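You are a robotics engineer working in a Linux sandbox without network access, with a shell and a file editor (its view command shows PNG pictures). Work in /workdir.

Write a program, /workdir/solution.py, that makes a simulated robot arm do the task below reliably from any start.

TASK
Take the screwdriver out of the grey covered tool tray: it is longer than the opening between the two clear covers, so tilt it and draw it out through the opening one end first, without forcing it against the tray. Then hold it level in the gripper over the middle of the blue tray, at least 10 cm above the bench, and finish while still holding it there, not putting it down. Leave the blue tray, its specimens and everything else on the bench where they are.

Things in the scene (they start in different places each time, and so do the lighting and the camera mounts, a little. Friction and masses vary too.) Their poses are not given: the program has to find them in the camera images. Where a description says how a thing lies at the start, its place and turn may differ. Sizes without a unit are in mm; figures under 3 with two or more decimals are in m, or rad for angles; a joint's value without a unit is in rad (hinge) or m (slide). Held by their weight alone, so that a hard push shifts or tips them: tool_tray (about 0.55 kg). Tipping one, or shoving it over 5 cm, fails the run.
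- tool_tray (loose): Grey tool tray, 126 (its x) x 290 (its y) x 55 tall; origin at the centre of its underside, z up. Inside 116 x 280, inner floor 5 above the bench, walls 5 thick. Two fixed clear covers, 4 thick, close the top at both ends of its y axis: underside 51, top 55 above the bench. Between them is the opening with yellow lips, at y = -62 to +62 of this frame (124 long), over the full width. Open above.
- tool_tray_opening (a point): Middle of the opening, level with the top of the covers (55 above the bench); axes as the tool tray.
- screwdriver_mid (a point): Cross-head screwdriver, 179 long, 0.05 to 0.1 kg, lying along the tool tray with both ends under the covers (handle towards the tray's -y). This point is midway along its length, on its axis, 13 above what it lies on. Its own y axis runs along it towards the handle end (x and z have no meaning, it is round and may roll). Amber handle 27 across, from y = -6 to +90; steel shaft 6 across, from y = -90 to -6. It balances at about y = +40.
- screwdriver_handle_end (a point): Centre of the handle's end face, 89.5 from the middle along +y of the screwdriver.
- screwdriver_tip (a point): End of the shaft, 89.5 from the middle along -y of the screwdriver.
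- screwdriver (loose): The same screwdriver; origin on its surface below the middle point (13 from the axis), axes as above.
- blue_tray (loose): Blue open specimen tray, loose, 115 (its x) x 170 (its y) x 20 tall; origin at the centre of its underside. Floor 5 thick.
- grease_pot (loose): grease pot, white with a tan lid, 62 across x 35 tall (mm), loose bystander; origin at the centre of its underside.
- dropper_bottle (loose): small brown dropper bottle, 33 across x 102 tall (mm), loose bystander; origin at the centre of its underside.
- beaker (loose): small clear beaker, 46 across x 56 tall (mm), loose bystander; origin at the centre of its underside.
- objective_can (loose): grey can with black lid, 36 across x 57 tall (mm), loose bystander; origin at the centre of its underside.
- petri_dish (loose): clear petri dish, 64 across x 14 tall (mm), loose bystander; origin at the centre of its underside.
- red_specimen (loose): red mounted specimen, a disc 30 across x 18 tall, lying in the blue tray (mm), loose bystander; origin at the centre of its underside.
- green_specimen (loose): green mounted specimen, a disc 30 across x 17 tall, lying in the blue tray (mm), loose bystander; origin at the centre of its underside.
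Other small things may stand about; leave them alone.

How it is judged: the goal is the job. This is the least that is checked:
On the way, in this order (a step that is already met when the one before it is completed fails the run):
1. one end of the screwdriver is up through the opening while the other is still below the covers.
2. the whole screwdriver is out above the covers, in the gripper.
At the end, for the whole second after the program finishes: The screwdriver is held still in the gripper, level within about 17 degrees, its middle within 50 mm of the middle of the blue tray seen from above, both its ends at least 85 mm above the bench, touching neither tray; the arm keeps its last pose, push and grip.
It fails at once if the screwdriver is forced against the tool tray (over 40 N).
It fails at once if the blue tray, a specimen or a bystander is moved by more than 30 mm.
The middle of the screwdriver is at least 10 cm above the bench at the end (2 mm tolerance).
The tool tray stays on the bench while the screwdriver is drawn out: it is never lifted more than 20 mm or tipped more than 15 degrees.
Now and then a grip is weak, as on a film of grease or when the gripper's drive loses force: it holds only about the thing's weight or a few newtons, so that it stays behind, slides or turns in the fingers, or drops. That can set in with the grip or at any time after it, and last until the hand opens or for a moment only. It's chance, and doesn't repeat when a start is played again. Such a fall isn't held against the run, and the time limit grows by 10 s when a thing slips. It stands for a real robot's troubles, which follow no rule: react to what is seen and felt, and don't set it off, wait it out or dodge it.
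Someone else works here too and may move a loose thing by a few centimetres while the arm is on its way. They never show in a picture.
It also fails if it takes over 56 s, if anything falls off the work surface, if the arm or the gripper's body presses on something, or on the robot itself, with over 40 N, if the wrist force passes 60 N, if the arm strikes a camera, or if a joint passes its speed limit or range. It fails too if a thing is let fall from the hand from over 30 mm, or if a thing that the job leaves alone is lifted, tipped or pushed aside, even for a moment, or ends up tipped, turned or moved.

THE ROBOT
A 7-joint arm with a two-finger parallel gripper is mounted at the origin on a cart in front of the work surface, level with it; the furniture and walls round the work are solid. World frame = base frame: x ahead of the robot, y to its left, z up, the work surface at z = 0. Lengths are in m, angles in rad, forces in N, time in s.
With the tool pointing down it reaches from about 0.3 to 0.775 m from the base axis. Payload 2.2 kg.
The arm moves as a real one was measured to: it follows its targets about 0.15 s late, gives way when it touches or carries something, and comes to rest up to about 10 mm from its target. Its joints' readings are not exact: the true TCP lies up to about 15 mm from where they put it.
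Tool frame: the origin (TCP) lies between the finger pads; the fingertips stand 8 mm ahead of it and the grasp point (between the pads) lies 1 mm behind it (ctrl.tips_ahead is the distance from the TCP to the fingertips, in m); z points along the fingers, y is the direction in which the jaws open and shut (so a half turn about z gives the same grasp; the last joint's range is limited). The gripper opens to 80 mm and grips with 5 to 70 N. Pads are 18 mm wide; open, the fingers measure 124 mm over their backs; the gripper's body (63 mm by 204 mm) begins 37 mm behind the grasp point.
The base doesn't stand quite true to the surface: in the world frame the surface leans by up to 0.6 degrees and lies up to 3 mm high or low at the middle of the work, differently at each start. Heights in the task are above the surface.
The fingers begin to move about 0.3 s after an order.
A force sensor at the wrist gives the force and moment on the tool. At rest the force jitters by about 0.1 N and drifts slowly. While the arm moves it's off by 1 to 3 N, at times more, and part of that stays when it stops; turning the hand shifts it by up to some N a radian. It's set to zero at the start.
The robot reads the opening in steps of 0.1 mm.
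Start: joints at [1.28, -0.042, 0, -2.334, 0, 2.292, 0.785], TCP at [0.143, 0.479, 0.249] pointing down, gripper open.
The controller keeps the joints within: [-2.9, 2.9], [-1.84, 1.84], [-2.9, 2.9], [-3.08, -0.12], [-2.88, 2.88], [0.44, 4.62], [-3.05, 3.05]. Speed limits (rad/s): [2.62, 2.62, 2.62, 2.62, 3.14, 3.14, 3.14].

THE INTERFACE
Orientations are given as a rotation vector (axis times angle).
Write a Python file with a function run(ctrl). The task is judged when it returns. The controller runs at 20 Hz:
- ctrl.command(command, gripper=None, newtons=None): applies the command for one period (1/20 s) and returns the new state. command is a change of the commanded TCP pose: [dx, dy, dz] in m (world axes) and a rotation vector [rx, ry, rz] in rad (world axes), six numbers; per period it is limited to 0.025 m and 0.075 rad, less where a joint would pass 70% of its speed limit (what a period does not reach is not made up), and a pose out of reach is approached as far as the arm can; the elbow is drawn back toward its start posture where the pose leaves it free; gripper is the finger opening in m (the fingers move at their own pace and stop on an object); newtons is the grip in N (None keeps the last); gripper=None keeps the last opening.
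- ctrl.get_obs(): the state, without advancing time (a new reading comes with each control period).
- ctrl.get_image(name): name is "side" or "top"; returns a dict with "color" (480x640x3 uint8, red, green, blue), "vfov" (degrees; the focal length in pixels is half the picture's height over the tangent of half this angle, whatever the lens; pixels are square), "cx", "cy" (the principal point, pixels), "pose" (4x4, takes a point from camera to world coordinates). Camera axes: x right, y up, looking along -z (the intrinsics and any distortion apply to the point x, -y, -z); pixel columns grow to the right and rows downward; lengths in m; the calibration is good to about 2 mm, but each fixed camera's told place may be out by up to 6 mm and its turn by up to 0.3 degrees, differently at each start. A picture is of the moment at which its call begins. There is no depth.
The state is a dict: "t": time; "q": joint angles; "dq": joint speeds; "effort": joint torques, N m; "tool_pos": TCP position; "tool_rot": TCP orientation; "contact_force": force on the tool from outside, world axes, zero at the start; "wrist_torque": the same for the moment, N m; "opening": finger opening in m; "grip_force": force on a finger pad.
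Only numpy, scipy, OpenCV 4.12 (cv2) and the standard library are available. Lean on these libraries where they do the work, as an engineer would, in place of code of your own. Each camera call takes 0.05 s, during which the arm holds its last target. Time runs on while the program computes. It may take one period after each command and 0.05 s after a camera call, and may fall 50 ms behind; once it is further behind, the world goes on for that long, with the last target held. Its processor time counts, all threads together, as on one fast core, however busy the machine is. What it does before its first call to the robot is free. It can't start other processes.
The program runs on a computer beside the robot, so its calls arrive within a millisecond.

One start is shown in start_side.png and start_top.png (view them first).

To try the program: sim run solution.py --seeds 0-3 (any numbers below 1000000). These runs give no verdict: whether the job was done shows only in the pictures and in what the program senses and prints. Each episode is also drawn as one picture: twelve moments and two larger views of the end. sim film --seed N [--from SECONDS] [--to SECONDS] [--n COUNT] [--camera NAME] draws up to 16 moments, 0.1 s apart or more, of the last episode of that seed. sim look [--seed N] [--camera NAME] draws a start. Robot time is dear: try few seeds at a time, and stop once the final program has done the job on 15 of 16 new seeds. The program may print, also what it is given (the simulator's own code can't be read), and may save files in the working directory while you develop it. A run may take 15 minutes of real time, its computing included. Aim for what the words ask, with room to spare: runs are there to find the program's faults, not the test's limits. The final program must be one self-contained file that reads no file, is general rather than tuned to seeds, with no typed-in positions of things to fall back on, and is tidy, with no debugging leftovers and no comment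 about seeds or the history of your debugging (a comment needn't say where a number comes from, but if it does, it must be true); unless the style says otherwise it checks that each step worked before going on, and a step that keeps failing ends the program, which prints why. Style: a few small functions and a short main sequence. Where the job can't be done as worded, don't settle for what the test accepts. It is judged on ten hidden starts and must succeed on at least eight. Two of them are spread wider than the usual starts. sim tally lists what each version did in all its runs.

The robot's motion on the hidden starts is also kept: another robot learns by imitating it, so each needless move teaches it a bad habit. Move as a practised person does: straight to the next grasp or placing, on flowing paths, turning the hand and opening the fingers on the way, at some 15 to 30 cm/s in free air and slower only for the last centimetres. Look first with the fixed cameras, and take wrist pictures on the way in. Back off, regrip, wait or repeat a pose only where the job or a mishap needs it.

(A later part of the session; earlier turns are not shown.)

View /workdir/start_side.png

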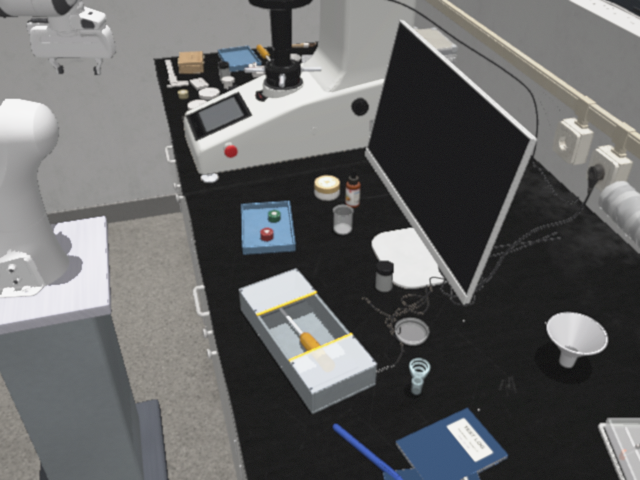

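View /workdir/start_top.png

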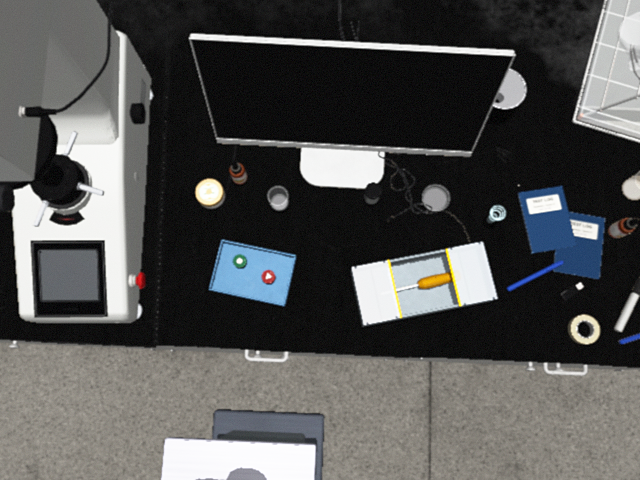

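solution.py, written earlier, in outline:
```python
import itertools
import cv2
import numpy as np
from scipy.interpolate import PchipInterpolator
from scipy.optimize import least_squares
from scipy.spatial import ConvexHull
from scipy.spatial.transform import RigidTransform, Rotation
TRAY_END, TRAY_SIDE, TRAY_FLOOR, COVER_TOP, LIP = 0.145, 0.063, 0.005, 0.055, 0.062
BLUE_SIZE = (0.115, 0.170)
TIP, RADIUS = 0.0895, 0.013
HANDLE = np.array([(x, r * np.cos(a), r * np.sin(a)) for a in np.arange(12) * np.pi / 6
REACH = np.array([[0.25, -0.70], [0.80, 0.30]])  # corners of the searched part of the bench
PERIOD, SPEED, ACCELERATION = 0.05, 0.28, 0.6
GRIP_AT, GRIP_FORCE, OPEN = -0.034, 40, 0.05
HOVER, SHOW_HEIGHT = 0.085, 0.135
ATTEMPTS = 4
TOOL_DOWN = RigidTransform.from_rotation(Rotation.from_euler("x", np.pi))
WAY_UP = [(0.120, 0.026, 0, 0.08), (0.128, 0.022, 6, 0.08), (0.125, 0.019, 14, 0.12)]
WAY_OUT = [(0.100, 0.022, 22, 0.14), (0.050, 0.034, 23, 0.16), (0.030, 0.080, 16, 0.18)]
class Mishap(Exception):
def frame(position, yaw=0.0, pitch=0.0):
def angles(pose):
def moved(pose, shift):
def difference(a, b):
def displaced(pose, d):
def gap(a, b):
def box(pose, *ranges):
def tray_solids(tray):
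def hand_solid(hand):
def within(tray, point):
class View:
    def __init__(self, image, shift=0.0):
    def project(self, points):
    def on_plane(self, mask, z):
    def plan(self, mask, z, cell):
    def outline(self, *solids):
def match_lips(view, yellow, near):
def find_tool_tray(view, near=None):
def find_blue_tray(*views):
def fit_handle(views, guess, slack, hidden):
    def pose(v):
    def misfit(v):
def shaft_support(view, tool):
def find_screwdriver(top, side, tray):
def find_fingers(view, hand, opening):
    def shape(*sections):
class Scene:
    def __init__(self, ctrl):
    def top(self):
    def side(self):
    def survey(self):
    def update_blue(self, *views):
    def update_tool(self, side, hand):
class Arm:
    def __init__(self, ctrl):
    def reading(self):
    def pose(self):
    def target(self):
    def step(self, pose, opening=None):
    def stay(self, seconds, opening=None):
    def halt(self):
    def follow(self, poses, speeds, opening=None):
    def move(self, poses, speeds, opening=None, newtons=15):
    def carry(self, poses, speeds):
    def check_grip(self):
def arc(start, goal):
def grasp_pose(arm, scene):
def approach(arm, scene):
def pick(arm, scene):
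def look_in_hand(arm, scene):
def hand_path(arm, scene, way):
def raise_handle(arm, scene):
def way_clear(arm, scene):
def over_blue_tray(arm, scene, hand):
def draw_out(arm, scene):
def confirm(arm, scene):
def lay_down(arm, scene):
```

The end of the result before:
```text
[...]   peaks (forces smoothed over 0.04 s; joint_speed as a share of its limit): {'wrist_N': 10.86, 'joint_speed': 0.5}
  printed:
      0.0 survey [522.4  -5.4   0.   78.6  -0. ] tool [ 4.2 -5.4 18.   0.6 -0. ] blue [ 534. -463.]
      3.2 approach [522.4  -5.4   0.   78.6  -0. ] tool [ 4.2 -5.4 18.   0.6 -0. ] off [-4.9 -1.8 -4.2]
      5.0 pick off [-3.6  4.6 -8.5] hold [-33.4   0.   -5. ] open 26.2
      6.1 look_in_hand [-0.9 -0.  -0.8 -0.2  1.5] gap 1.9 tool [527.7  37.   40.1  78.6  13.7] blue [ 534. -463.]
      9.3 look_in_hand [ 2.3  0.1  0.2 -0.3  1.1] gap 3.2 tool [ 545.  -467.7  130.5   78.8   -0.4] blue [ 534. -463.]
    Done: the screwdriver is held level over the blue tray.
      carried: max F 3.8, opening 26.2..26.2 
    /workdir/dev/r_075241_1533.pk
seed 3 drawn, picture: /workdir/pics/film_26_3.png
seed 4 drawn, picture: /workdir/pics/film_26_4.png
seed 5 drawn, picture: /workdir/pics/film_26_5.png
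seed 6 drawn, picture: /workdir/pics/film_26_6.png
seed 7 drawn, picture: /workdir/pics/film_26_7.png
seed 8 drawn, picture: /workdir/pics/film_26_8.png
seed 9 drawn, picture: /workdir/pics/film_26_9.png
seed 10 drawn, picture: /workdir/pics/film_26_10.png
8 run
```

```bash
cd /workdir; cat > lg.py <<'E'
import pickle,sys
from solution import *
np.set_printoptions(precision=1,suppress=True,linewidth=200,formatter={'float':lambda x:'%7.1f'%x})
log,pics=pickle.load(open(sys.argv[1],'rb'))
t0,t1=map(float,sys.argv[2:4]); cmd=pics[0][1]['tool_pos'].copy()
for c,g,n,o,p in log:
    cmd=cmd+c[:3]
    R=Rotation.from_rotvec(o['tool_rot']); z=R.apply([0,0,1])
    if t0<=o['t']<=t1: print('%5.2f'%o['t'],p[:5] if p else p,o['tool_pos']*1e3,(cmd-o['tool_pos'])*1e3,np.degrees(z[:2]),o['contact_force'],o['wrist_torque']*10,'%.1f %.1f'%(o['opening']*1e3,o['grip_force']))
E
echo s4; python3 lg.py dev/r_075219_1474.pk 3.3 5.9; echo s6;  python3 lg.py dev/r_075219_1476.pk 2.9 4.3; echo s9; python3 lg.py dev/r_075310_1520.pk 5 6.7
```

```bash
cd /workdir; sim film --seed 4 --from 4 --to 6 --n 9 --camera side
```

```text
s4
 3.31 appro [  483.0  -145.1   129.2] [   12.4    -6.1   -29.8] [   -0.4    -0.3] [    1.2    -2.1     1.3] [   -1.6    -0.2     0.1] 50.0 0.0
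 3.36 appro [  484.2  -147.8   119.3] [   11.3    -3.4   -24.6] [   -0.6    -0.4] [    1.1    -0.7     1.1] [   -1.3    -0.2     0.1] 50.0 0.0
 3.41 appro [  485.2  -148.9   110.0] [   10.1    -1.8   -17.8] [   -0.8    -0.4] [    1.1    -0.8    -0.2] [   -0.9    -0.2     0.0] 50.0 0.0
 3.46 appro [  486.2  -149.0   101.7] [    8.9    -1.1   -10.8] [   -1.0    -0.5] [    1.5    -1.2    -1.7] [   -0.5    -0.2     0.0] 50.0 0.0
 3.51 appro [  487.3  -148.5    95.1] [    7.6    -0.9    -4.2] [   -1.0    -0.5] [   -0.4     0.1    -0.2] [   -0.4    -0.2    -0.1] 50.0 0.0
 3.61 pick [  489.2  -147.2    88.2] [    5.5    -1.7     3.5] [   -1.0    -0.6] [    0.5     1.4    -1.1] [   -0.1    -0.4    -0.0] 50.0 0.0
 3.66 pick [  489.9  -146.8    87.7] [    5.1    -1.4     3.5] [   -0.9    -0.5] [   -0.4     0.9    -0.8] [    0.5     0.2     0.0] 50.0 0.0
 3.71 pick [  490.9  -146.9    87.9] [    5.0    -0.7     1.4] [   -0.7    -0.4] [    0.2     0.4     0.3] [   -0.2    -0.1     0.0] 50.0 0.0
 3.76 pick [  491.8  -147.1    88.2] [    5.5     0.2    -2.2] [   -0.6    -0.4] [    0.1     0.2     0.3] [   -0.4    -0.1     0.0] 50.0 0.0
 3.81 pick [  492.5  -146.9    88.1] [    6.5     0.9    -7.1] [   -0.5    -0.3] [    0.1    -0.5     0.4] [   -0.7    -0.2    -0.1] 50.0 0.0
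 3.86 pick [  492.9  -146.1    87.6] [    7.4     0.9   -13.3] [   -0.4    -0.1] [   -0.2    -0.3     0.3] [   -0.6     0.0    -0.0] 50.0 0.0
 3.91 pick [  493.5  -144.8    86.6] [    6.9     0.1   -18.5] [   -0.3     0.0] [   -0.4    -0.4     0.1] [   -0.5    -0.0     0.1] 50.0 0.0
 3.96 pick [  494.0  -143.3    84.4] [    6.1    -1.2   -22.4] [   -0.1     0.2] [   -0.2    -0.5     0.3] [   -0.3    -0.3     0.0] 50.0 0.0
 4.01 pick [  494.1  -141.8    80.6] [    5.9    -2.4   -25.2] [   -0.1     0.3] [    0.2    -0.3     0.1] [   -0.2    -0.2    -0.1] 50.0 0.0
 4.06 pick [  493.7  -140.7    75.2] [    6.1    -3.4   -26.7] [   -0.1     0.4] [   -0.2     0.2    -0.3] [   -0.2    -0.3     0.1] 50.0 0.0
 4.11 pick [  493.0  -140.0    68.5] [    6.8    -4.2   -27.0] [   -0.1     0.3] [    0.1     0.2    -0.6] [   -0.3    -0.1    -0.1] 50.0 0.0
 4.16 pick [  492.0  -139.7    61.2] [    7.8    -4.6   -26.6] [   -0.1     0.3] [   -0.7    -1.5    -0.0] [   -0.3     0.2    -0.0] 50.0 0.0
 4.21 pick [  491.2  -139.6    53.5] [    8.7    -4.8   -25.0] [   -0.2     0.2] [    0.3    -0.2    -0.4] [   -0.3     0.2     0.0] 50.0 0.0
 4.26 pick [  490.8  -139.8    45.9] [    9.3    -4.7   -21.9] [   -0.2     0.1] [    0.0    -0.2    -1.7] [   -0.3     0.3     0.0] 50.0 0.0
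 4.31 pick [  490.7  -140.1    38.6] [    9.6    -4.6   -17.4] [   -0.3    -0.0] [   -0.4    -0.4    -1.9] [   -0.3     0.2    -0.1] 50.0 0.0
 4.36 pick [  491.0  -140.5    32.0] [    9.6    -4.3   -12.8] [   -0.3    -0.1] [   -0.1     0.6    -1.4] [   -0.3     0.3    -0.1] 50.0 0.0
 4.41 pick [  491.6  -140.9    26.6] [    9.2    -3.9    -9.1] [   -0.2    -0.1] [   -0.2    -0.6    -0.4] [   -0.3     0.3    -0.0] 50.0 0.0
 4.46 pick [  492.5  -141.4    22.6] [    8.4    -3.5    -6.5] [   -0.2    -0.2] [  -13.0     4.2    35.2] [    3.6     4.8     1.0] 50.0 8.0
 4.51 pick [  494.8  -141.9    22.5] [    5.5    -3.2    -7.9] [    0.3    -0.2] [   -1.7     0.6     6.0] [   -0.2     3.3     0.1] 50.0 3.4
 4.56 pick [  495.5  -142.0    22.5] [    7.2    -3.7    -8.6] [    0.4    -0.1] [   -1.9     1.1     4.3] [    0.5     3.2     0.1] 50.0 2.4
 4.61 pick [  495.7  -142.1    22.4] [    6.9    -3.7    -8.5] [    0.4     0.0] [   -3.0     1.3     8.4] [    1.7     4.8     0.4] 50.0 4.3
 4.66 pick [  496.2  -142.2    22.4] [    6.3    -3.5    -8.5] [    0.5     0.1] [   -2.0     0.5     6.6] [   -0.0     5.4     1.1] 50.0 3.5
 4.71 pick [  496.5  -142.3    22.4] [    5.9    -3.4    -8.5] [    0.6     0.2] [   -3.0     0.5     9.3] [    0.9     8.5     1.3] 50.0 4.6
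 4.76 pick [  496.8  -142.4    22.4] [    5.4    -3.3    -8.5] [    0.7     0.3] [   -3.0     0.4     9.9] [    1.1     9.3     1.2] 50.0 4.8
 4.81 pick [  496.9  -142.4    22.3] [    5.1    -3.2    -8.4] [    0.7     0.4] [   -4.5     0.9    13.5] [    2.6    12.4     0.4] 47.9 6.8
 4.86 pick [  497.1  -142.5    22.4] [    4.7    -3.0    -8.4] [    0.7     0.4] [   -3.6     0.9    12.2] [    1.9    11.0     0.5] 43.9 6.0
 4.91 pick [  497.2  -142.5    22.3] [    4.4    -3.0    -8.4] [    0.7     0.5] [   -4.0     0.9    12.8] [    2.3    11.4     0.4] 39.2 6.6
 4.96 pick [  497.3  -142.5    22.3] [    4.0    -2.9    -8.4] [    0.7     0.5] [   -4.0     1.1    13.0] [    1.9    10.3     0.4] 34.4 6.6
 5.01 pick [  497.4  -142.5    22.3] [    3.7    -2.9    -8.3] [    0.7     0.4] [   -4.6     1.5    14.1] [    2.5    11.7     0.4] 29.5 7.2
 5.06 pick [  497.5  -142.6    22.3] [    3.3    -2.8    -8.3] [    0.7     0.4] [   -3.5     1.3    11.8] [    1.8     9.6    -0.4] 26.4 41.7
 5.11 raise [  497.6  -142.6    22.3] [    3.0    -2.7    -7.5] [    0.7     0.4] [   -4.5     1.7    13.8] [    3.3    11.1    -1.5] 26.4 43.0
 5.16 raise [  497.6  -142.6    22.3] [    2.6    -2.6    -5.3] [    0.7     0.3] [   -3.5     1.5    13.1] [    2.7     9.4    -1.4] 26.4 42.7
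 5.21 raise [  497.7  -142.6    22.3] [    2.3    -2.5    -3.0] [    0.6     0.2] [   -3.0     1.3    11.2] [    2.4     8.1    -1.3] 26.4 42.1
 5.26 raise [  497.7  -142.6    22.4] [    2.4     0.4    -2.2] [    0.6     0.2] [   -2.6     0.8     8.9] [    1.8     6.6    -1.1] 26.4 41.4
 5.31 raise [  497.8  -142.5    22.4] [    2.7     4.3    -1.5] [    0.5     0.1] [   -2.6    -0.1     7.7] [   -0.7     6.1    -1.1] 26.4 41.6
 5.36 raise [  497.9  -142.4    22.4] [    3.0     8.1    -0.8] [    0.5    -0.1] [   -2.1    -1.8     5.8] [   -4.6     3.9    -1.0] 26.4 41.1
 5.41 raise [  498.2  -141.7    22.4] [    3.1    11.8    -0.0] [    0.5    -0.2] [   -1.1    -3.0     4.1] [   -6.1     2.0    -0.6] 26.4 40.5
 5.46 raise [  498.8  -140.0    22.4] [    2.9    14.6     0.9] [    0.5    -0.2] [   -1.1    -3.7     4.5] [   -6.4     1.9    -0.5] 26.4 40.6
 5.51 raise [  499.7  -137.0    22.4] [    2.5    16.4     1.9] [    0.5    -0.2] [   -0.5    -2.7     3.8] [   -6.2     1.3    -0.5] 26.4 40.4
 5.56 raise [  500.8  -133.0    22.4] [    1.9    16.9     3.6] [    0.5    -0.1] [   -0.1    -2.5     3.0] [   -5.5     1.1    -0.4] 26.4 40.4
 5.61 raise [  502.1  -128.2    22.4] [    0.9    15.5     5.8] [    0.5    -0.1] [    0.3    -2.1     2.0] [   -4.6     0.8    -0.3] 26.4 40.3
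 5.66 raise [  503.5  -123.0    22.5] [   -0.3    13.0     8.0] [    0.4    -0.1] [   -0.1     0.1     0.3] [   -1.3     0.4    -0.1] 26.4 39.6
 5.71 back_ [  504.9  -117.6    22.6] [    1.3    -3.7    -3.6] [    0.4    -0.3] [    0.3    -0.9     0.8] [   -0.5     0.4     0.0] 26.4 39.4
 5.76 back_ [  506.2  -112.4    22.9] [   -0.2    -9.5    -3.8] [    0.3    -0.6] [    2.0     1.0     1.1] [    0.6    -1.2     0.0] 26.4 39.4
 5.81 back_ [  506.8  -109.0    22.7] [   -1.1   -13.9    -3.7] [    0.3    -0.6] [    1.1     3.0     0.9] [    3.7    -0.9     0.2] 26.4 39.4
 5.86 back_ [  506.5  -110.0    22.5] [   -1.1   -14.3    -3.5] [    0.2    -0.6] [    0.0     1.4     0.7] [    3.0    -0.6     0.0] 26.4 39.4
s6
 2.93 appro [  431.1    -0.7   107.6] [   10.4     1.0   -16.3] [    0.2    -0.1] [   -0.6    -0.8    -1.7] [   -0.7    -0.1     0.0] 50.0 0.0
 2.98 appro [  432.5     0.2   100.7] [    9.0     0.9   -10.0] [    0.0    -0.4] [   -1.0    -0.8    -0.7] [   -0.5    -0.0     0.1] 50.0 0.0
 3.08 pick [  434.9     2.5    91.4] [    6.6    -0.8    -0.5] [   -0.2    -0.8] [    0.4     1.1    -1.0] [    0.1     0.0    -0.1] 50.0 0.0
 3.13 pick [  435.9     3.3    89.3] [    5.8    -0.8     0.7] [   -0.2    -0.9] [   -0.3     1.2    -0.2] [    0.1    -0.2    -0.0] 50.0 0.0
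 3.18 pick [  436.8     3.7    88.7] [    5.4    -0.2    -0.9] [   -0.2    -0.9] [    0.2     0.7     0.2] [   -0.1    -0.1     0.0] 50.0 0.0
 3.23 pick [  437.5     3.9    88.8] [    5.4     0.7    -4.7] [   -0.2    -0.8] [    0.2     0.4     0.6] [   -0.1    -0.2     0.1] 50.0 0.0
 3.28 pick [  438.0     4.2    88.8] [    5.7     1.6   -10.2] [   -0.1    -0.7] [    0.1    -0.3     0.3] [   -0.6    -0.4    -0.0] 50.0 0.0
 3.33 pick [  438.1     5.0    88.4] [    5.9     1.8   -16.4] [   -0.1    -0.4] [    0.1    -0.1     0.9] [   -0.5     0.0    -0.1] 50.0 0.0
 3.38 pick [  438.1     6.2    87.2] [    5.6     1.0   -21.0] [   -0.0    -0.2] [   -0.3    -0.2     0.9] [   -0.5    -0.2    -0.0] 50.0 0.0
 3.43 pick [  437.8     7.6    84.5] [    5.6    -0.1   -24.5] [    0.0     0.1] [   -0.2     0.5     1.8] [   -0.1    -0.2    -0.0] 50.0 0.0
 3.48 pick [  437.2     8.9    80.1] [    6.1    -1.0   -26.9] [    0.1     0.2] [   -0.0     0.2     0.8] [   -0.3    -0.2    -0.1] 50.0 0.0
 3.53 pick [  436.2     9.7    74.5] [    7.0    -1.7   -28.1] [    0.0     0.3] [   -0.3    -0.3    -0.3] [   -0.1     0.1    -0.1] 50.0 0.0
 3.58 pick [  435.3    10.1    67.9] [    8.0    -2.1   -28.5] [   -0.0     0.2] [   -0.7    -0.6     1.0] [   -0.2     0.3    -0.1] 50.0 0.0
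 3.63 pick [  434.6    10.2    60.8] [    8.8    -2.2   -28.1] [   -0.1     0.2] [   -1.4    -0.2     1.0] [   -0.2     0.3     0.0] 50.0 0.0
 3.68 pick [  434.2    10.2    53.4] [    9.3    -2.2   -26.3] [   -0.1     0.1] [   -1.2     0.6    -0.4] [   -0.2     0.3    -0.1] 50.0 0.0
 3.73 pick [  434.2    10.0    45.9] [    9.6    -2.0   -22.8] [   -0.1    -0.1] [   -0.0    -0.4    -0.5] [   -0.3     0.1    -0.1] 50.0 0.0
 3.78 pick [  434.4     9.9    38.8] [    9.5    -1.8   -18.1] [   -0.2    -0.2] [   -1.0     0.7     0.1] [   -0.3     0.2     0.0] 50.0 0.0
 3.83 pick [  434.9     9.6    32.3] [    9.2    -1.5   -13.6] [   -0.2    -0.3] [    0.2    -0.5     4.9] [   -0.1     1.9    -0.0] 50.0 3.2
 3.88 pick [  436.3     9.4    27.3] [    6.4    -1.9    -5.1] [   -0.1    -0.3] [   -0.1     0.3    -0.5] [   -0.1    -0.2    -0.1] 50.0 0.0
 3.93 pick [  437.2     9.2    23.3] [    5.4    -1.7     1.4] [   -0.2    -0.3] [    0.1     2.0     0.1] [    2.0    -0.3     0.8] 50.0 0.0
 3.98 pick [  438.6     9.1    22.0] [    3.7    -3.2     4.4] [    0.0    -0.4] [    0.5     0.5     0.7] [   -0.8    -2.1     0.4] 50.0 0.4
 4.03 pick [  439.5     8.9    22.4] [    2.2    -5.9     5.4] [    0.1    -0.3] [   -0.3     0.6    -0.2] [    1.2    -0.1     0.5] 50.0 0.0
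 4.08 pick [  440.2     8.6    22.7] [    0.9    -8.5     6.5] [    0.2    -0.3] [   -0.6     1.5     0.4] [    2.3    -0.0     0.8] 50.0 0.0
 4.13 pick [  440.6     7.9    22.9] [   -0.2   -10.8     7.6] [    0.2    -0.3] [   -0.2     2.0     0.0] [    2.5     0.0     0.8] 50.0 0.0
 4.18 pick [  440.9     6.3    23.3] [   -1.2   -12.5     8.6] [    0.3    -0.3] [   -0.1     2.5     0.6] [    2.7     0.0     0.8] 47.8 0.0
 4.23 pick [  441.5     3.8    24.0] [   -2.6   -13.5     9.2] [    0.4    -0.3] [   -0.2     2.2     0.6] [    2.6     0.1     0.8] 43.8 0.0
 4.28 pick [  442.1     0.4    25.0] [   -4.1   -12.5     9.4] [    0.5    -0.3] [    0.3     1.9    -0.1] [    0.5     0.1    -0.0] 39.1 0.0
s9
 5.00 pick [  545.8  -342.5    41.5] [    4.0    -6.1   -17.6] [   -0.0     1.1] [    0.1    -0.2    -0.5] [   -0.7     0.2    -0.0] 50.0 0.0
 5.05 pick [  545.4  -342.3    35.1] [    4.5    -6.5   -14.4] [    0.0     0.9] [    0.3    -0.6    -1.0] [   -0.9     0.1    -0.0] 50.0 0.0
 5.10 pick [  545.0  -342.2    29.2] [    5.1    -6.8   -10.4] [    0.0     0.7] [    0.3     0.1    -0.2] [   -0.8     0.2     0.1] 50.0 0.0
 5.15 pick [  544.5  -342.2    24.3] [    5.7    -7.1    -7.2] [    0.1     0.5] [   -0.2    -0.2    -0.4] [   -0.7     0.2     0.1] 50.0 0.0
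 5.20 pick [  544.4  -342.3    20.9] [    6.1    -7.2    -5.4] [    0.1     0.3] [  -12.1     7.4    27.9] [   14.9    36.4     1.0] 50.1 14.9
 5.25 pick [  545.4  -342.8    21.5] [    2.7    -4.5    -5.4] [    0.2     0.1] [    0.5    -0.5     0.5] [   -0.9    -0.4     0.0] 50.0 0.0
 5.30 pick [  545.8  -342.9    21.2] [    3.2    -4.9    -5.3] [    0.2     0.1] [   -2.2     1.1     8.6] [    1.1     8.6    -0.3] 50.1 5.2
 5.35 pick [  545.7  -342.9    21.0] [    3.2    -4.9    -5.1] [    0.2     0.1] [   -2.7     2.7    10.3] [    4.6     9.7    -1.0] 50.1 5.4
 5.40 pick [  545.8  -342.9    21.1] [    3.1    -4.9    -5.1] [    0.2     0.1] [   -2.6     2.4     9.4] [    4.7     9.3    -0.9] 50.1 4.8
 5.45 pick [  545.8  -342.9    21.0] [    3.1    -4.9    -5.0] [    0.2     0.1] [   -2.8     2.7     9.5] [    4.8     9.5    -1.0] 50.1 4.8
 5.50 pick [  545.7  -342.8    21.0] [    3.1    -4.9    -4.9] [    0.1     0.2] [   -2.9     2.4     9.3] [    4.5     9.2    -1.0] 50.1 4.7
 5.55 pick [  545.4  -343.2    21.0] [    3.3    -4.5    -4.9] [    0.1     0.1] [   -3.4     1.9     9.7] [    2.8    11.7    -0.6] 47.9 4.8
 5.60 pick [  544.9  -343.9    21.0] [    3.8    -3.8    -4.8] [    0.0     0.1] [   -3.9     1.3     9.7] [    2.3    12.0    -0.3] 43.9 4.8
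 5.65 pick [  544.4  -344.7    20.9] [    4.4    -2.9    -4.7] [   -0.0     0.1] [   -4.5     0.9     9.3] [    1.5    11.7    -0.2] 39.2 4.7
 5.70 pick [  544.0  -345.3    20.9] [    5.0    -2.1    -4.6] [   -0.1     0.0] [   -3.6     0.4     9.1] [    1.4     9.9     0.2] 34.3 5.3
 5.75 pick [  543.7  -345.9    20.9] [    5.3    -1.3    -4.5] [   -0.1     0.0] [   -4.1    -0.1     9.0] [   -0.2    11.0     0.3] 29.4 4.5
 5.80 pick [  543.7  -346.2    20.9] [    5.5    -0.7    -4.5] [   -0.0    -0.0] [   -4.2     0.4     9.4] [    0.3    11.8     0.1] 26.4 42.0
 5.85 raise [  543.9  -346.1    20.9] [    5.5    -0.4    -3.7] [    0.0    -0.0] [   -4.2    -0.0     8.5] [   -1.2    11.2     0.3] 26.3 41.9
 5.90 raise [  544.0  -346.1    20.9] [    5.5    -0.0    -1.5] [    0.0    -0.0] [   -4.0    -0.3     7.9] [   -1.8    10.5     0.3] 26.3 41.8
 5.95 raise [  544.3  -346.1    21.0] [    5.4     0.4     0.8] [    0.1    -0.1] [   -3.5    -0.9     6.8] [   -2.6     9.4     0.3] 26.3 41.4
 6.00 raise [  545.4  -345.7    21.1] [    4.0     3.1     1.5] [    0.2    -0.1] [   -0.0    -0.5     2.6] [   -1.3     1.3    -0.1] 26.5 23.2
 6.05 raise [  546.9  -344.4    21.2] [    2.1     5.9     2.0] [    0.4    -0.1] [    0.6    -0.1     2.3] [   -1.2     1.0    -0.1] 26.5 20.8
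 6.10 raise [  548.3  -342.5    21.2] [    0.0     8.1     2.7] [    0.5    -0.0] [    0.1    -0.6     2.1] [   -1.5     1.3    -0.1] 26.5 20.2
 6.15 raise [  549.7  -340.3    21.2] [   -2.2    10.0     3.4] [    0.5     0.0] [   -0.1    -1.0     2.0] [   -1.9     1.6     0.1] 26.5 20.2
 6.20 raise [  550.9  -337.4    21.2] [   -4.4    11.5     4.2] [    0.5     0.1] [   -0.1    -0.3     1.1] [   -2.0     1.5     0.2] 26.5 20.3
 6.25 raise [  551.6  -334.2    21.2] [   -6.2    12.6     5.0] [    0.4     0.2] [    0.3    -0.5     1.7] [   -2.2     1.0     0.2] 26.5 20.4
 6.30 raise [  551.6  -330.5    21.1] [   -7.6    13.4     6.0] [    0.4     0.2] [    0.4    -0.6     1.6] [   -1.8     0.5     0.0] 26.5 20.5
 6.35 raise [  551.2  -326.4    21.1] [   -8.5    13.8     7.3] [    0.3     0.3] [   -0.2    -0.1     0.4] [   -1.3     0.3     0.0] 26.5 20.5
 6.40 raise [  550.3  -322.1    21.0] [   -8.9    12.8     9.5] [    0.3     0.4] [   -0.5    -0.1    -0.6] [   -1.1     0.1     0.1] 26.5 20.3
 6.45 raise [  549.2  -317.7    21.1] [   -8.8    10.9    11.7] [    0.2     0.5] [   -0.3    -0.1    -1.1] [   -0.4     0.1     0.0] 26.5 20.3
 6.50 raise [  547.9  -313.9    21.6] [   -8.5     9.0    13.6] [    0.3     0.3] [    1.4     1.3    -0.9] [    0.0     0.3     0.0] 26.5 20.4
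 6.55 raise [  547.0  -310.6    22.8] [   -8.5     7.1    15.0] [    0.4    -0.3] [    0.6     1.0    -1.5] [   -0.4     0.5     0.1] 26.5 20.5
 6.60 raise [  546.5  -307.4    24.5] [   -8.7     4.5    16.1] [    0.6    -1.0] [   -0.3     0.4    -1.9] [    0.2     0.2     0.1] 26.2 40.0
 6.65 back_ [  546.0  -304.7    26.8] [   -2.1    -0.2     1.2] [    0.8    -2.1] [   -0.4     1.5    -1.3] [    0.6     0.2     0.1] 26.2 40.0
 6.70 back_ [  545.2  -302.5    29.1] [   -1.3    -2.7    -1.4] [    0.9    -3.1] [    0.1    -0.1     0.1] [   -1.2     0.4    -0.1] 26.2 40.0
```

```text
picture: /workdir/pics/part_0_4.png
```

```bash
cd /workdir; cat > idn.py <<'E'
import pickle,glob
from solution import *
np.set_printoptions(precision=4,suppress=True,linewidth=200)
DH=[(0,.333,0),(0,0,-1),(0,.316,1),(.0825,0,1),(-.0825,.384,-1),(0,0,1),(.088,0,1)]
def fk(q):
    T=np.eye(4);ax=[];org=[]
    for (a,d,al),t in zip(DH,q):
        c,s=np.cos(al*np.pi/2),np.sin(al*np.pi/2);ct,st=np.cos(t),np.sin(t)
        T=T@np.array([[ct,-st,0,a],[st*c,ct*c,-s,-s*d],[st*s,ct*s,c,c*d],[0,0,0,1]])
        ax.append(T[:3,2]);org.append(T[:3,3])
    p=T[:3,3]+T[:3,2]*(.107+.1034);ax=np.array(ax)
    return p,np.r_[np.cross(ax,p-np.array(org)).T,ax.T]
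def load(f):
    log,pics=pickle.load(open(f,'rb'))[:2]
    o0=pics[0][1];C=RigidTransform.from_components(o0['tool_pos'],Rotation.from_rotvec(o0['tool_rot']));out=[]
    for l in log:
        o=l[3];C=displaced(C,l[0]);P=RigidTransform.from_components(o['tool_pos'],Rotation.from_rotvec(o['tool_rot']))
        out.append((o['t'],o['q'],o['dq'],difference(C,P),np.linalg.norm(o['contact_force']),o['tool_pos'],o['effort']))
    return [np.array(x) for x in zip(*out)]
if __name__=='__main__':
  for f in sorted(glob.glob('dev/r_07*.pk')):
    t,q,dq,e,F,p,tau=load(f)
    J=np.array([fk(x)[1] for x in q]); ddq=np.gradient(dq,t,axis=0)
    ok=(F<2.5); W=np.repeat([1,.25],3)
    A=np.concatenate([J*dq[:,None],J*np.tanh(dq/.02)[:,None],J*ddq[:,None],J],2)*W[:,None]
    A=A[ok].reshape(-1,28);b=(e*W)[ok].ravel()
    x=np.linalg.solve(A.T@A+1e-3*np.eye(28),A.T@b)
    print(f,'fkerr',np.abs(fk(q[50])[0]-p[50]).max().round(4),'res',(A@x-b).reshape(-1,6).std(0)[:3]*1e3);print(x.reshape(4,7))
E
python3 idn.py
```

```text
dev/r_074516_1237.pk fkerr 0.0008 res [3.9646 2.5785 3.6647]
[[ 0.1327  0.1884  0.1531  0.1866  0.1939  0.1964  0.1705]
 [ 0.0011  0.0109 -0.0008  0.0061  0.0089  0.0177  0.0135]
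 [ 0.0091  0.0142  0.0095  0.009   0.0043  0.0137  0.0075]
 [-0.0069 -0.0058  0.0032 -0.0032  0.0076 -0.0023 -0.0102]]
dev/r_074517_1238.pk fkerr 0.0008 res [3.0791 3.2563 4.1676]
[[ 0.13    0.1993  0.1415  0.1937  0.1802  0.2356  0.1631]
 [ 0.0002  0.005   0.0007  0.0028  0.0106  0.0096  0.0109]
 [ 0.0096  0.0143  0.0076  0.0122  0.0023  0.0096  0.0085]
 [-0.0038 -0.0092  0.0004 -0.0077  0.0019  0.0015 -0.0068]]
dev/r_074522_1239.pk fkerr 0.0008 res [3.8199 2.2721 3.7422]
[[ 0.13    0.184   0.1558  0.1851  0.1907  0.1995  0.1706]
 [ 0.0009  0.0127 -0.0019  0.0068  0.0072  0.0176  0.0124]
 [ 0.01    0.0141  0.0099  0.009   0.0051  0.0152  0.0076]
 [-0.0097 -0.0054  0.006  -0.0035  0.0048 -0.0004 -0.0076]]
dev/r_075212_1473.pk fkerr 0.0008 res [3.4834 3.076  3.4093]
[[ 0.1308  0.1965  0.1432  0.1939  0.165   0.221   0.1563]
 [-0.0003  0.0042 -0.0002  0.0012  0.0139  0.0051  0.0151]
 [ 0.0125  0.0162  0.0108  0.0137  0.0061  0.0137  0.0093]
 [-0.0086 -0.0088  0.0046 -0.0096 -0.      0.0125 -0.0057]]
dev/r_075219_1474.pk fkerr 0.0008 res [4.5233 2.6051 3.9774]
[[ 0.1282  0.1752  0.1403  0.178   0.1783  0.2247  0.1695]
 [-0.0015  0.0075  0.0027  0.0043  0.0109  0.0061  0.0087]
 [ 0.0076  0.015   0.0084  0.0127  0.0081  0.0177  0.0095]
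 [-0.0127 -0.0044  0.0058 -0.0042  0.0042  0.003  -0.0112]]
dev/r_075219_1476.pk fkerr 0.0008 res [4.1845 2.2262 3.6615]
[[ 0.1313  0.1697  0.1434  0.1742  0.1737  0.2036  0.1696]
 [-0.0003  0.0101  0.0012  0.0048  0.009   0.0141  0.0104]
 [ 0.0097  0.0149  0.0092  0.0127  0.0084  0.0176  0.01  ]
 [ 0.0004 -0.0066 -0.0046 -0.0047 -0.0007 -0.     -0.0036]]
dev/r_075228_1509.pk fkerr 0.0008 res [3.5093 3.0474 3.3345]
[[ 0.1323  0.2014  0.1476  0.2001  0.1796  0.2321  0.1622]
 [-0.0006  0.0034 -0.0009 -0.0002  0.011   0.005   0.0129]
 [ 0.0125  0.0163  0.0109  0.0139  0.0052  0.0143  0.0088]
 [-0.0067 -0.0082  0.0034 -0.0085 -0.0008  0.0109 -0.0035]]
dev/r_075229_1475.pk fkerr 0.0008 res [4.3388 2.9328 3.7499]
[[ 0.1231  0.1715  0.1381  0.1633  0.1743  0.2192  0.1609]
 [ 0.0009  0.0073  0.0025  0.0044  0.011   0.0097  0.0127]
 [ 0.0109  0.0146  0.0101  0.0117  0.0087  0.0173  0.0103]
 [-0.0183  0.0013  0.0111  0.0001  0.0117  0.0045 -0.0193]]
dev/r_075241_1533.pk fkerr 0.0008 res [3.6944 2.4404 3.9643]
[[ 0.1367  0.1937  0.1523  0.1928  0.185   0.2196  0.1777]
 [-0.0016  0.0073 -0.0002  0.0036  0.0126  0.0113  0.0095]
 [ 0.0088  0.0169  0.0101  0.0124  0.0085  0.0148  0.0096]
 [-0.006  -0.0067  0.0025 -0.0047  0.0047  0.0012 -0.0056]]
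dev/r_075248_1517.pk fkerr 0.0008 res [4.3129 2.4903 3.741 ]
[[ 0.1308  0.1752  0.1416  0.1773  0.1847  0.2081  0.1775]
 [-0.0002  0.0075  0.0024  0.0035  0.0098  0.0113  0.0094]
 [ 0.0085  0.0145  0.0077  0.0131  0.0083  0.0189  0.0104]
 [-0.0038 -0.008  -0.0002 -0.0073  0.0016  0.0036 -0.0063]]
dev/r_075310_1520.pk fkerr 0.0008 res [4.1987 3.1619 4.3316]
[[ 0.132   0.181   0.1435  0.1792  0.1536  0.241   0.1616]
 [-0.0021  0.0009  0.0009 -0.0001  0.0185  0.0054  0.0158]
 [ 0.0096  0.0158  0.0088  0.0148  0.0069  0.0177  0.0105]
 [-0.0132 -0.0025  0.0069 -0.0045  0.0114  0.0061 -0.0141]]
```

```bash
cd /workdir; cat > idn2.py <<'E'
from idn import *
D=[load(f) for f in sorted(glob.glob('dev/r_07*.pk'))]
Js=[np.array([fk(x)[1] for x in d[1]]) for d in D]
def dahl(q,s):
    z=np.zeros(7);out=[z]
    for d in np.diff(q,axis=0):
        z=np.sign(d)+(z-np.sign(d))*np.exp(-abs(d)/s);out.append(z)
    return np.array(out)
def lp(x,t,T):
    y=np.zeros_like(x)
    for i in range(1,len(x)): y[i]=y[i-1]+(x[i]-y[i-1])*(1-np.exp(-(t[i]-t[i-1])/T))
    return y
W=np.repeat([1,.25],3)
for s in (.0003,.001,.003,.01,.03):
  for full in (0,1):
    As=[];bs=[]
    for (t,q,dq,e,F,p,tau),J in zip(D,Js):
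        ddq=np.gradient(dq,t,axis=0);ok=np.convolve(F>3,np.ones(5),'same')==0
        parts=[J*dq[:,None],J*dahl(q,s)[:,None],J*ddq[:,None],J]
        if full: parts+=[J*np.tanh(dq/.05)[:,None],J*(dahl(q,s)*abs(tau)/20)[:,None],J*tau[:,None]/20]+[J*ddq[:,None,k:k+1] for k in (0,1,3)]
        A=np.concatenate(parts,2)*W[:,None]
        As.append(A[ok].reshape(-1,A.shape[2]));bs.append((e*W)[ok].ravel())
    A=np.vstack(As);b=np.concatenate(bs);x=np.linalg.solve(A.T@A+1e-2*np.eye(A.shape[1]),A.T@b)
    print(s,full,(A@x-b).reshape(-1,6).std(0)*1e3)
    if s==.001:print(x.reshape(-1,7))
E
python3 idn2.py; python3 -c "import matplotlib" 
```

```text
0.0003 0 [4.2973 2.9296 4.1989 3.824  3.364  2.028 ]
0.0003 1 [3.564  2.8008 3.8095 3.5034 2.7425 1.7762]
0.001 0 [4.301  2.9218 4.2466 3.8621 3.4072 2.0519]
[[ 0.1329  0.1827  0.1476  0.1838  0.1886  0.2301  0.1785]
 [-0.001   0.0036  0.      0.0004  0.0066  0.0052  0.0052]
 [ 0.0103  0.0158  0.0094  0.0134  0.0084  0.0168  0.0107]
 [-0.0071 -0.0046  0.0023 -0.0044  0.0053  0.0036 -0.0096]]
0.001 1 [3.5548 2.809  3.8263 3.5204 2.7503 1.7608]
[[ 0.1327  0.1699  0.1475  0.1739  0.1762  0.216   0.1679]
 [-0.0014  0.0194  0.0001 -0.002  -0.0008 -0.0044 -0.0006]
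 [ 0.0054  0.0091  0.008   0.0049  0.0055  0.0091  0.0082]
 [-0.0102  0.0017  0.0052  0.0138  0.0027 -0.0344 -0.0109]
 [-0.0015  0.007  -0.0003  0.0097  0.0035  0.0027  0.0065]
 [ 0.0059 -0.0098  0.0018 -0.0007 -0.008  -0.0045  0.031 ]
 [ 0.025   0.0034 -0.0055 -0.02    0.2216  0.324   0.2853]
 [ 0.0054 -0.0006 -0.0026 -0.0002 -0.0036 -0.0021  0.0051]
 [-0.0031  0.0091  0.0037  0.0066 -0.0039  0.0062  0.0042]
 [ 0.0038 -0.0011 -0.0044  0.0049  0.0046 -0.0079 -0.0046]]
0.003 0 [4.278  2.9136 4.3039 3.8869 3.432  2.0679]
0.003 1 [3.566  2.8234 3.844  3.5379 2.7653 1.7516]
0.01 0 [4.2298 2.8968 4.3769 3.9127 3.4703 2.0862]
0.01 1 [3.6289 2.8598 3.8554 3.5572 2.801  1.7491]
0.03 0 [4.1765 2.8783 4.4597 3.9341 3.516  2.0949]
0.03 1 [3.7075 2.8989 3.8539 3.5638 2.8458 1.7437]
Traceback (most recent call last):
  File "<string>", line 1, in <module>
    import matplotlib
ModuleNotFoundError: No module named 'matplotlib'
```

```bash
cd /workdir; cat > idn3.py <<'E'
from idn import *
D=[load(f) for f in sorted(glob.glob('dev/r_07*.pk'))]
# per-axis ARX on positions: acceleration from error now/earlier, velocity, sign of velocity
for ax in range(3):
    A=[];b=[]
    for t,q,dq,e,F,p,tau in D:
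        v=np.array([fk(x)[1][ax]@d for x,d in zip(q,dq)]); u=p[:,ax]+e[:,ax]; x=p[:,ax]
        for i in range(4,len(t)-1):
            if F[i-2:i+2].max()<3 and abs(t[i+1]-t[i-3]-.2)<.01:
                A.append([u[i+1]-x[i],u[i]-x[i],u[i-1]-x[i],u[i-2]-x[i],v[i]*.05,np.tanh(v[i]/.01)*1e-3,1e-3]);b.append([x[i+1]-x[i],v[i+1]*.05])
    A=np.array(A);b=np.array(b);k=np.linalg.lstsq(A,b,rcond=None)[0];print(ax,k.T,(A@k-b).std(0)*1e3)
t,q,dq,e,F,p,tau=D[3]
np.set_printoptions(formatter={'float':lambda x:'%6.1f'%x})
for i in range(70,len(t),3):
    J=fk(q[i])[1];ej=np.linalg.pinv(J)@e[i]
    print('%.2f'%t[i],dq[i]*100,(ej-.17*dq[i])*1e3)
E
python3 idn3.py
```

```text
0 [[ 0.1198 -0.0789 -0.1182  0.0827  0.9061  0.0457 -0.0121]
 [ 0.2251 -0.1191 -0.259   0.1626  0.8035  0.0851 -0.0231]] [0.1655 0.3157]
1 [[ 0.0347 -0.0049  0.1018 -0.1086  0.7859  0.014   0.0605]
 [ 0.0865 -0.0475  0.2303 -0.2277  0.571   0.041   0.1132]] [0.1859 0.3628]
2 [[ 0.016   0.0164  0.0725 -0.0861  0.8429 -0.0798 -0.0124]
 [ 0.0322  0.0515  0.1017 -0.1458  0.6886 -0.1516 -0.0292]] [0.2006 0.3688]
3.81 [ -71.0   53.0   27.7   42.3   31.3    0.2  -71.1] [  18.5   37.2  -10.0   23.9   61.7    8.0  -52.3]
3.96 [ -73.2   54.5   32.3   43.2   27.0    4.5  -64.1] [  18.1   32.2   -5.3   22.3   60.1    9.5  -45.4]
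4.11 [ -66.2   53.2   37.7   36.7   21.1   11.7  -47.4] [  33.0   13.4   -9.2    8.9   49.9   15.5  -24.8]
4.26 [ -43.2   41.7   38.2   20.8   10.0   20.7  -18.6] [  29.0  -10.9  -22.2    5.1   39.1    4.4  -26.4]
4.41 [ -20.8   17.0   25.8    8.0    0.3   16.0   -0.1] [  13.5  -20.3  -21.3   -1.9   30.6   -1.2  -31.7]
4.61 [  -7.8   -0.3    7.6    2.8    0.0    2.9    0.0] [   1.0   -2.6   -1.7  -11.7   19.6   22.7  -19.2]
4.76 [ -14.6   -0.1   17.2   -4.6    0.0    8.5    0.0] [  12.3   24.5  -12.3   -3.7   26.5   43.2  -17.7]
4.91 [ -18.0   14.3   22.9  -10.4    0.0   27.2   -0.0] [  18.5   25.1  -22.0   17.4   25.6   26.6  -12.6]
5.06 [ -16.1   27.6   20.2   -0.2    0.1   31.3    0.0] [  15.8   10.2  -19.5   16.6   22.1   13.3   -5.6]
5.21 [ -13.6   25.1   17.2    0.6    0.0   29.4    3.0] [  14.6    4.9  -20.7   26.7   14.9   -5.4   -2.6]
5.36 [ -10.3   14.0   11.2    7.2   -6.6   12.5    8.0] [  14.5    5.0  -19.5   17.0   16.1   -1.2   -5.6]
5.51 [  -8.6    0.2    7.9    3.9   -9.6    0.9    7.9] [  13.0   25.8  -15.2   18.5   19.4   15.6   -5.6]
5.66 [  -8.2   -0.3    7.3    1.8   -9.4   -0.5    5.7] [   9.5   20.6  -10.8   15.5   21.3   23.2   -8.3]
5.81 [  -8.6    0.1    7.5    2.1  -10.2   -0.0    5.8] [  15.9   13.4  -21.1   13.9   15.2   10.6   -0.5]
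5.96 [  -7.4    0.1    3.7    2.4  -12.2    0.0    9.2] [  14.2    9.0  -12.8    7.6   19.7    9.8   -7.7]
6.11 [  -6.4   -0.0    5.6    0.7  -10.1   -0.1    7.5] [  13.3    4.6  -13.9    5.5   16.7    8.5   -5.9]
6.26 [  -4.8    0.1    4.6    1.2   -8.9   -0.0    6.7] [  10.0   -2.4  -11.8   -0.3   15.0    6.1   -6.2]
6.41 [  -4.6   -0.9    4.9    0.5   -8.7    0.0    6.4] [  14.1  -18.8  -13.1  -14.8   14.1    2.0   -3.1]
6.56 [  -0.9   -5.0    7.6   -3.6   -7.4    0.0   11.1] [  20.9  -29.6  -17.0  -41.4   12.6   14.4   -1.1]
6.71 [   0.1  -12.2   12.9  -18.3   -8.3   -0.1   15.5] [  26.6  -28.8  -30.1  -38.8   11.1   30.6   -2.8]
6.86 [   3.1  -16.4    8.5  -25.8   -9.5    8.9   16.6] [  44.8  -29.5  -44.9  -45.0   -5.9   55.7   16.6]
7.01 [  18.9  -19.9   -6.7  -35.0  -31.2   39.0   38.9] [  57.1  -26.4  -60.4  -40.4   -4.1   42.2   16.3]
7.16 [  47.8  -18.0  -40.5  -35.8  -47.1   47.9   56.4] [  56.1  -24.2  -56.5  -38.4  -14.9   45.2   28.2]
7.31 [  79.4  -11.1  -74.7  -33.4  -59.8   49.6   74.9] [  11.5  -15.5  -13.1  -18.4   10.2   16.4   -5.5]
7.51 [  38.7   -1.2  -34.5  -10.9  -15.5   13.4   26.4] [ -16.2   -9.8    1.8   -9.1   -3.8   17.9   -9.2]
7.66 [  11.3   -0.1  -17.7   -2.4  -14.6    9.8   12.6] [  57.0   -4.3  -57.0  -21.7  -20.7   38.3   30.8]
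7.81 [  40.3    0.1  -51.2   -6.8  -35.1   22.1   35.2] [  58.0   12.6  -52.0   -7.0   -7.0   30.2   23.9]
7.96 [  35.2   -0.4  -44.9    1.1  -16.9    9.0   16.9] [ -30.6   35.5   14.8   31.8   -0.2   17.5  -11.6]
8.11 [ -10.9    7.7  -10.8   22.7   -4.5    0.2   -0.0] [ -37.9   40.7   27.6   39.5    4.0   11.5  -36.5]
8.26 [ -38.0   16.7    9.8   37.9    0.0    0.1  -21.4] [ -56.3   -7.6   63.9   28.6   16.2  -45.6  -57.6]
8.41 [ -75.5   -0.7   56.4   50.4    2.3  -49.4  -47.2] [ -73.8  -50.7   82.4   13.7   59.4  -69.2  -96.0]
8.56 [ -86.1  -11.0   76.3   57.8   42.7  -90.0  -76.3] [ -16.6  -68.5   50.4  -47.7   36.6  -37.0  -53.9]
8.71 [ -51.9  -32.1   70.0   20.3   47.3  -96.7  -50.4] [  20.3  -45.5    2.6  -56.6   26.3   -3.7  -28.3]
8.86 [ -10.1  -38.1   52.0   -9.8   38.1  -74.8  -10.4] [   6.4  -22.4  -24.9  -53.5    4.3   41.6  -24.1]
9.01 [   1.2  -32.1   35.8  -37.6   15.3  -16.7    0.7] [  18.4  -26.3  -34.6  -41.4    3.2   21.2   17.6]
9.16 [  16.0  -28.1   24.0  -47.0    3.1    0.0   31.0] [  15.3  -35.2  -25.4  -31.3    6.9   17.1   16.6]
9.31 [  30.2  -28.6   19.6  -41.2   -0.0   -0.0   50.6] [  -2.1  -30.7  -20.7  -32.9    4.8   38.1    5.2]
9.46 [  34.0  -26.3   16.7  -34.8   -0.0    6.5   56.3] [  -8.2  -22.1  -17.5  -31.5   -3.1   46.5    3.4]
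9.61 [  33.8  -18.9   15.7  -28.8   -0.1   15.0   56.8] [  -5.0  -19.2  -17.3  -24.6  -15.7   35.3    9.7]
9.76 [  35.1  -10.4   15.2  -19.2   -1.3   14.5   57.1] [  -6.0  -19.5  -21.2  -20.0  -31.2   27.8   12.2]
9.91 [  31.4   -4.2    9.1   -8.5  -11.9    9.4   52.5] [ -13.0  -18.3  -20.9  -18.2  -22.4   23.1   -0.7]
10.06 [  18.1   -0.2    0.8   -1.5  -11.5    4.0   31.2] [ -10.3  -18.6  -13.8  -19.0  -18.6   22.4   -0.0]
10.21 [   0.2    0.0   -0.1   -0.1   -6.2    1.3    7.3] [   6.2  -15.8  -14.4  -17.0  -20.2   22.8   12.4]
10.36 [   0.0   -0.1   -3.6   -0.0   -1.9    0.7    0.0] [   3.9  -12.3   -6.8  -13.4  -24.3   21.6   15.8]
10.56 [   0.0   -0.0   -1.5   -0.1   -0.9    0.3   -0.0] [   3.4   -9.3   -7.0   -9.6  -22.4   20.2    8.3]
```

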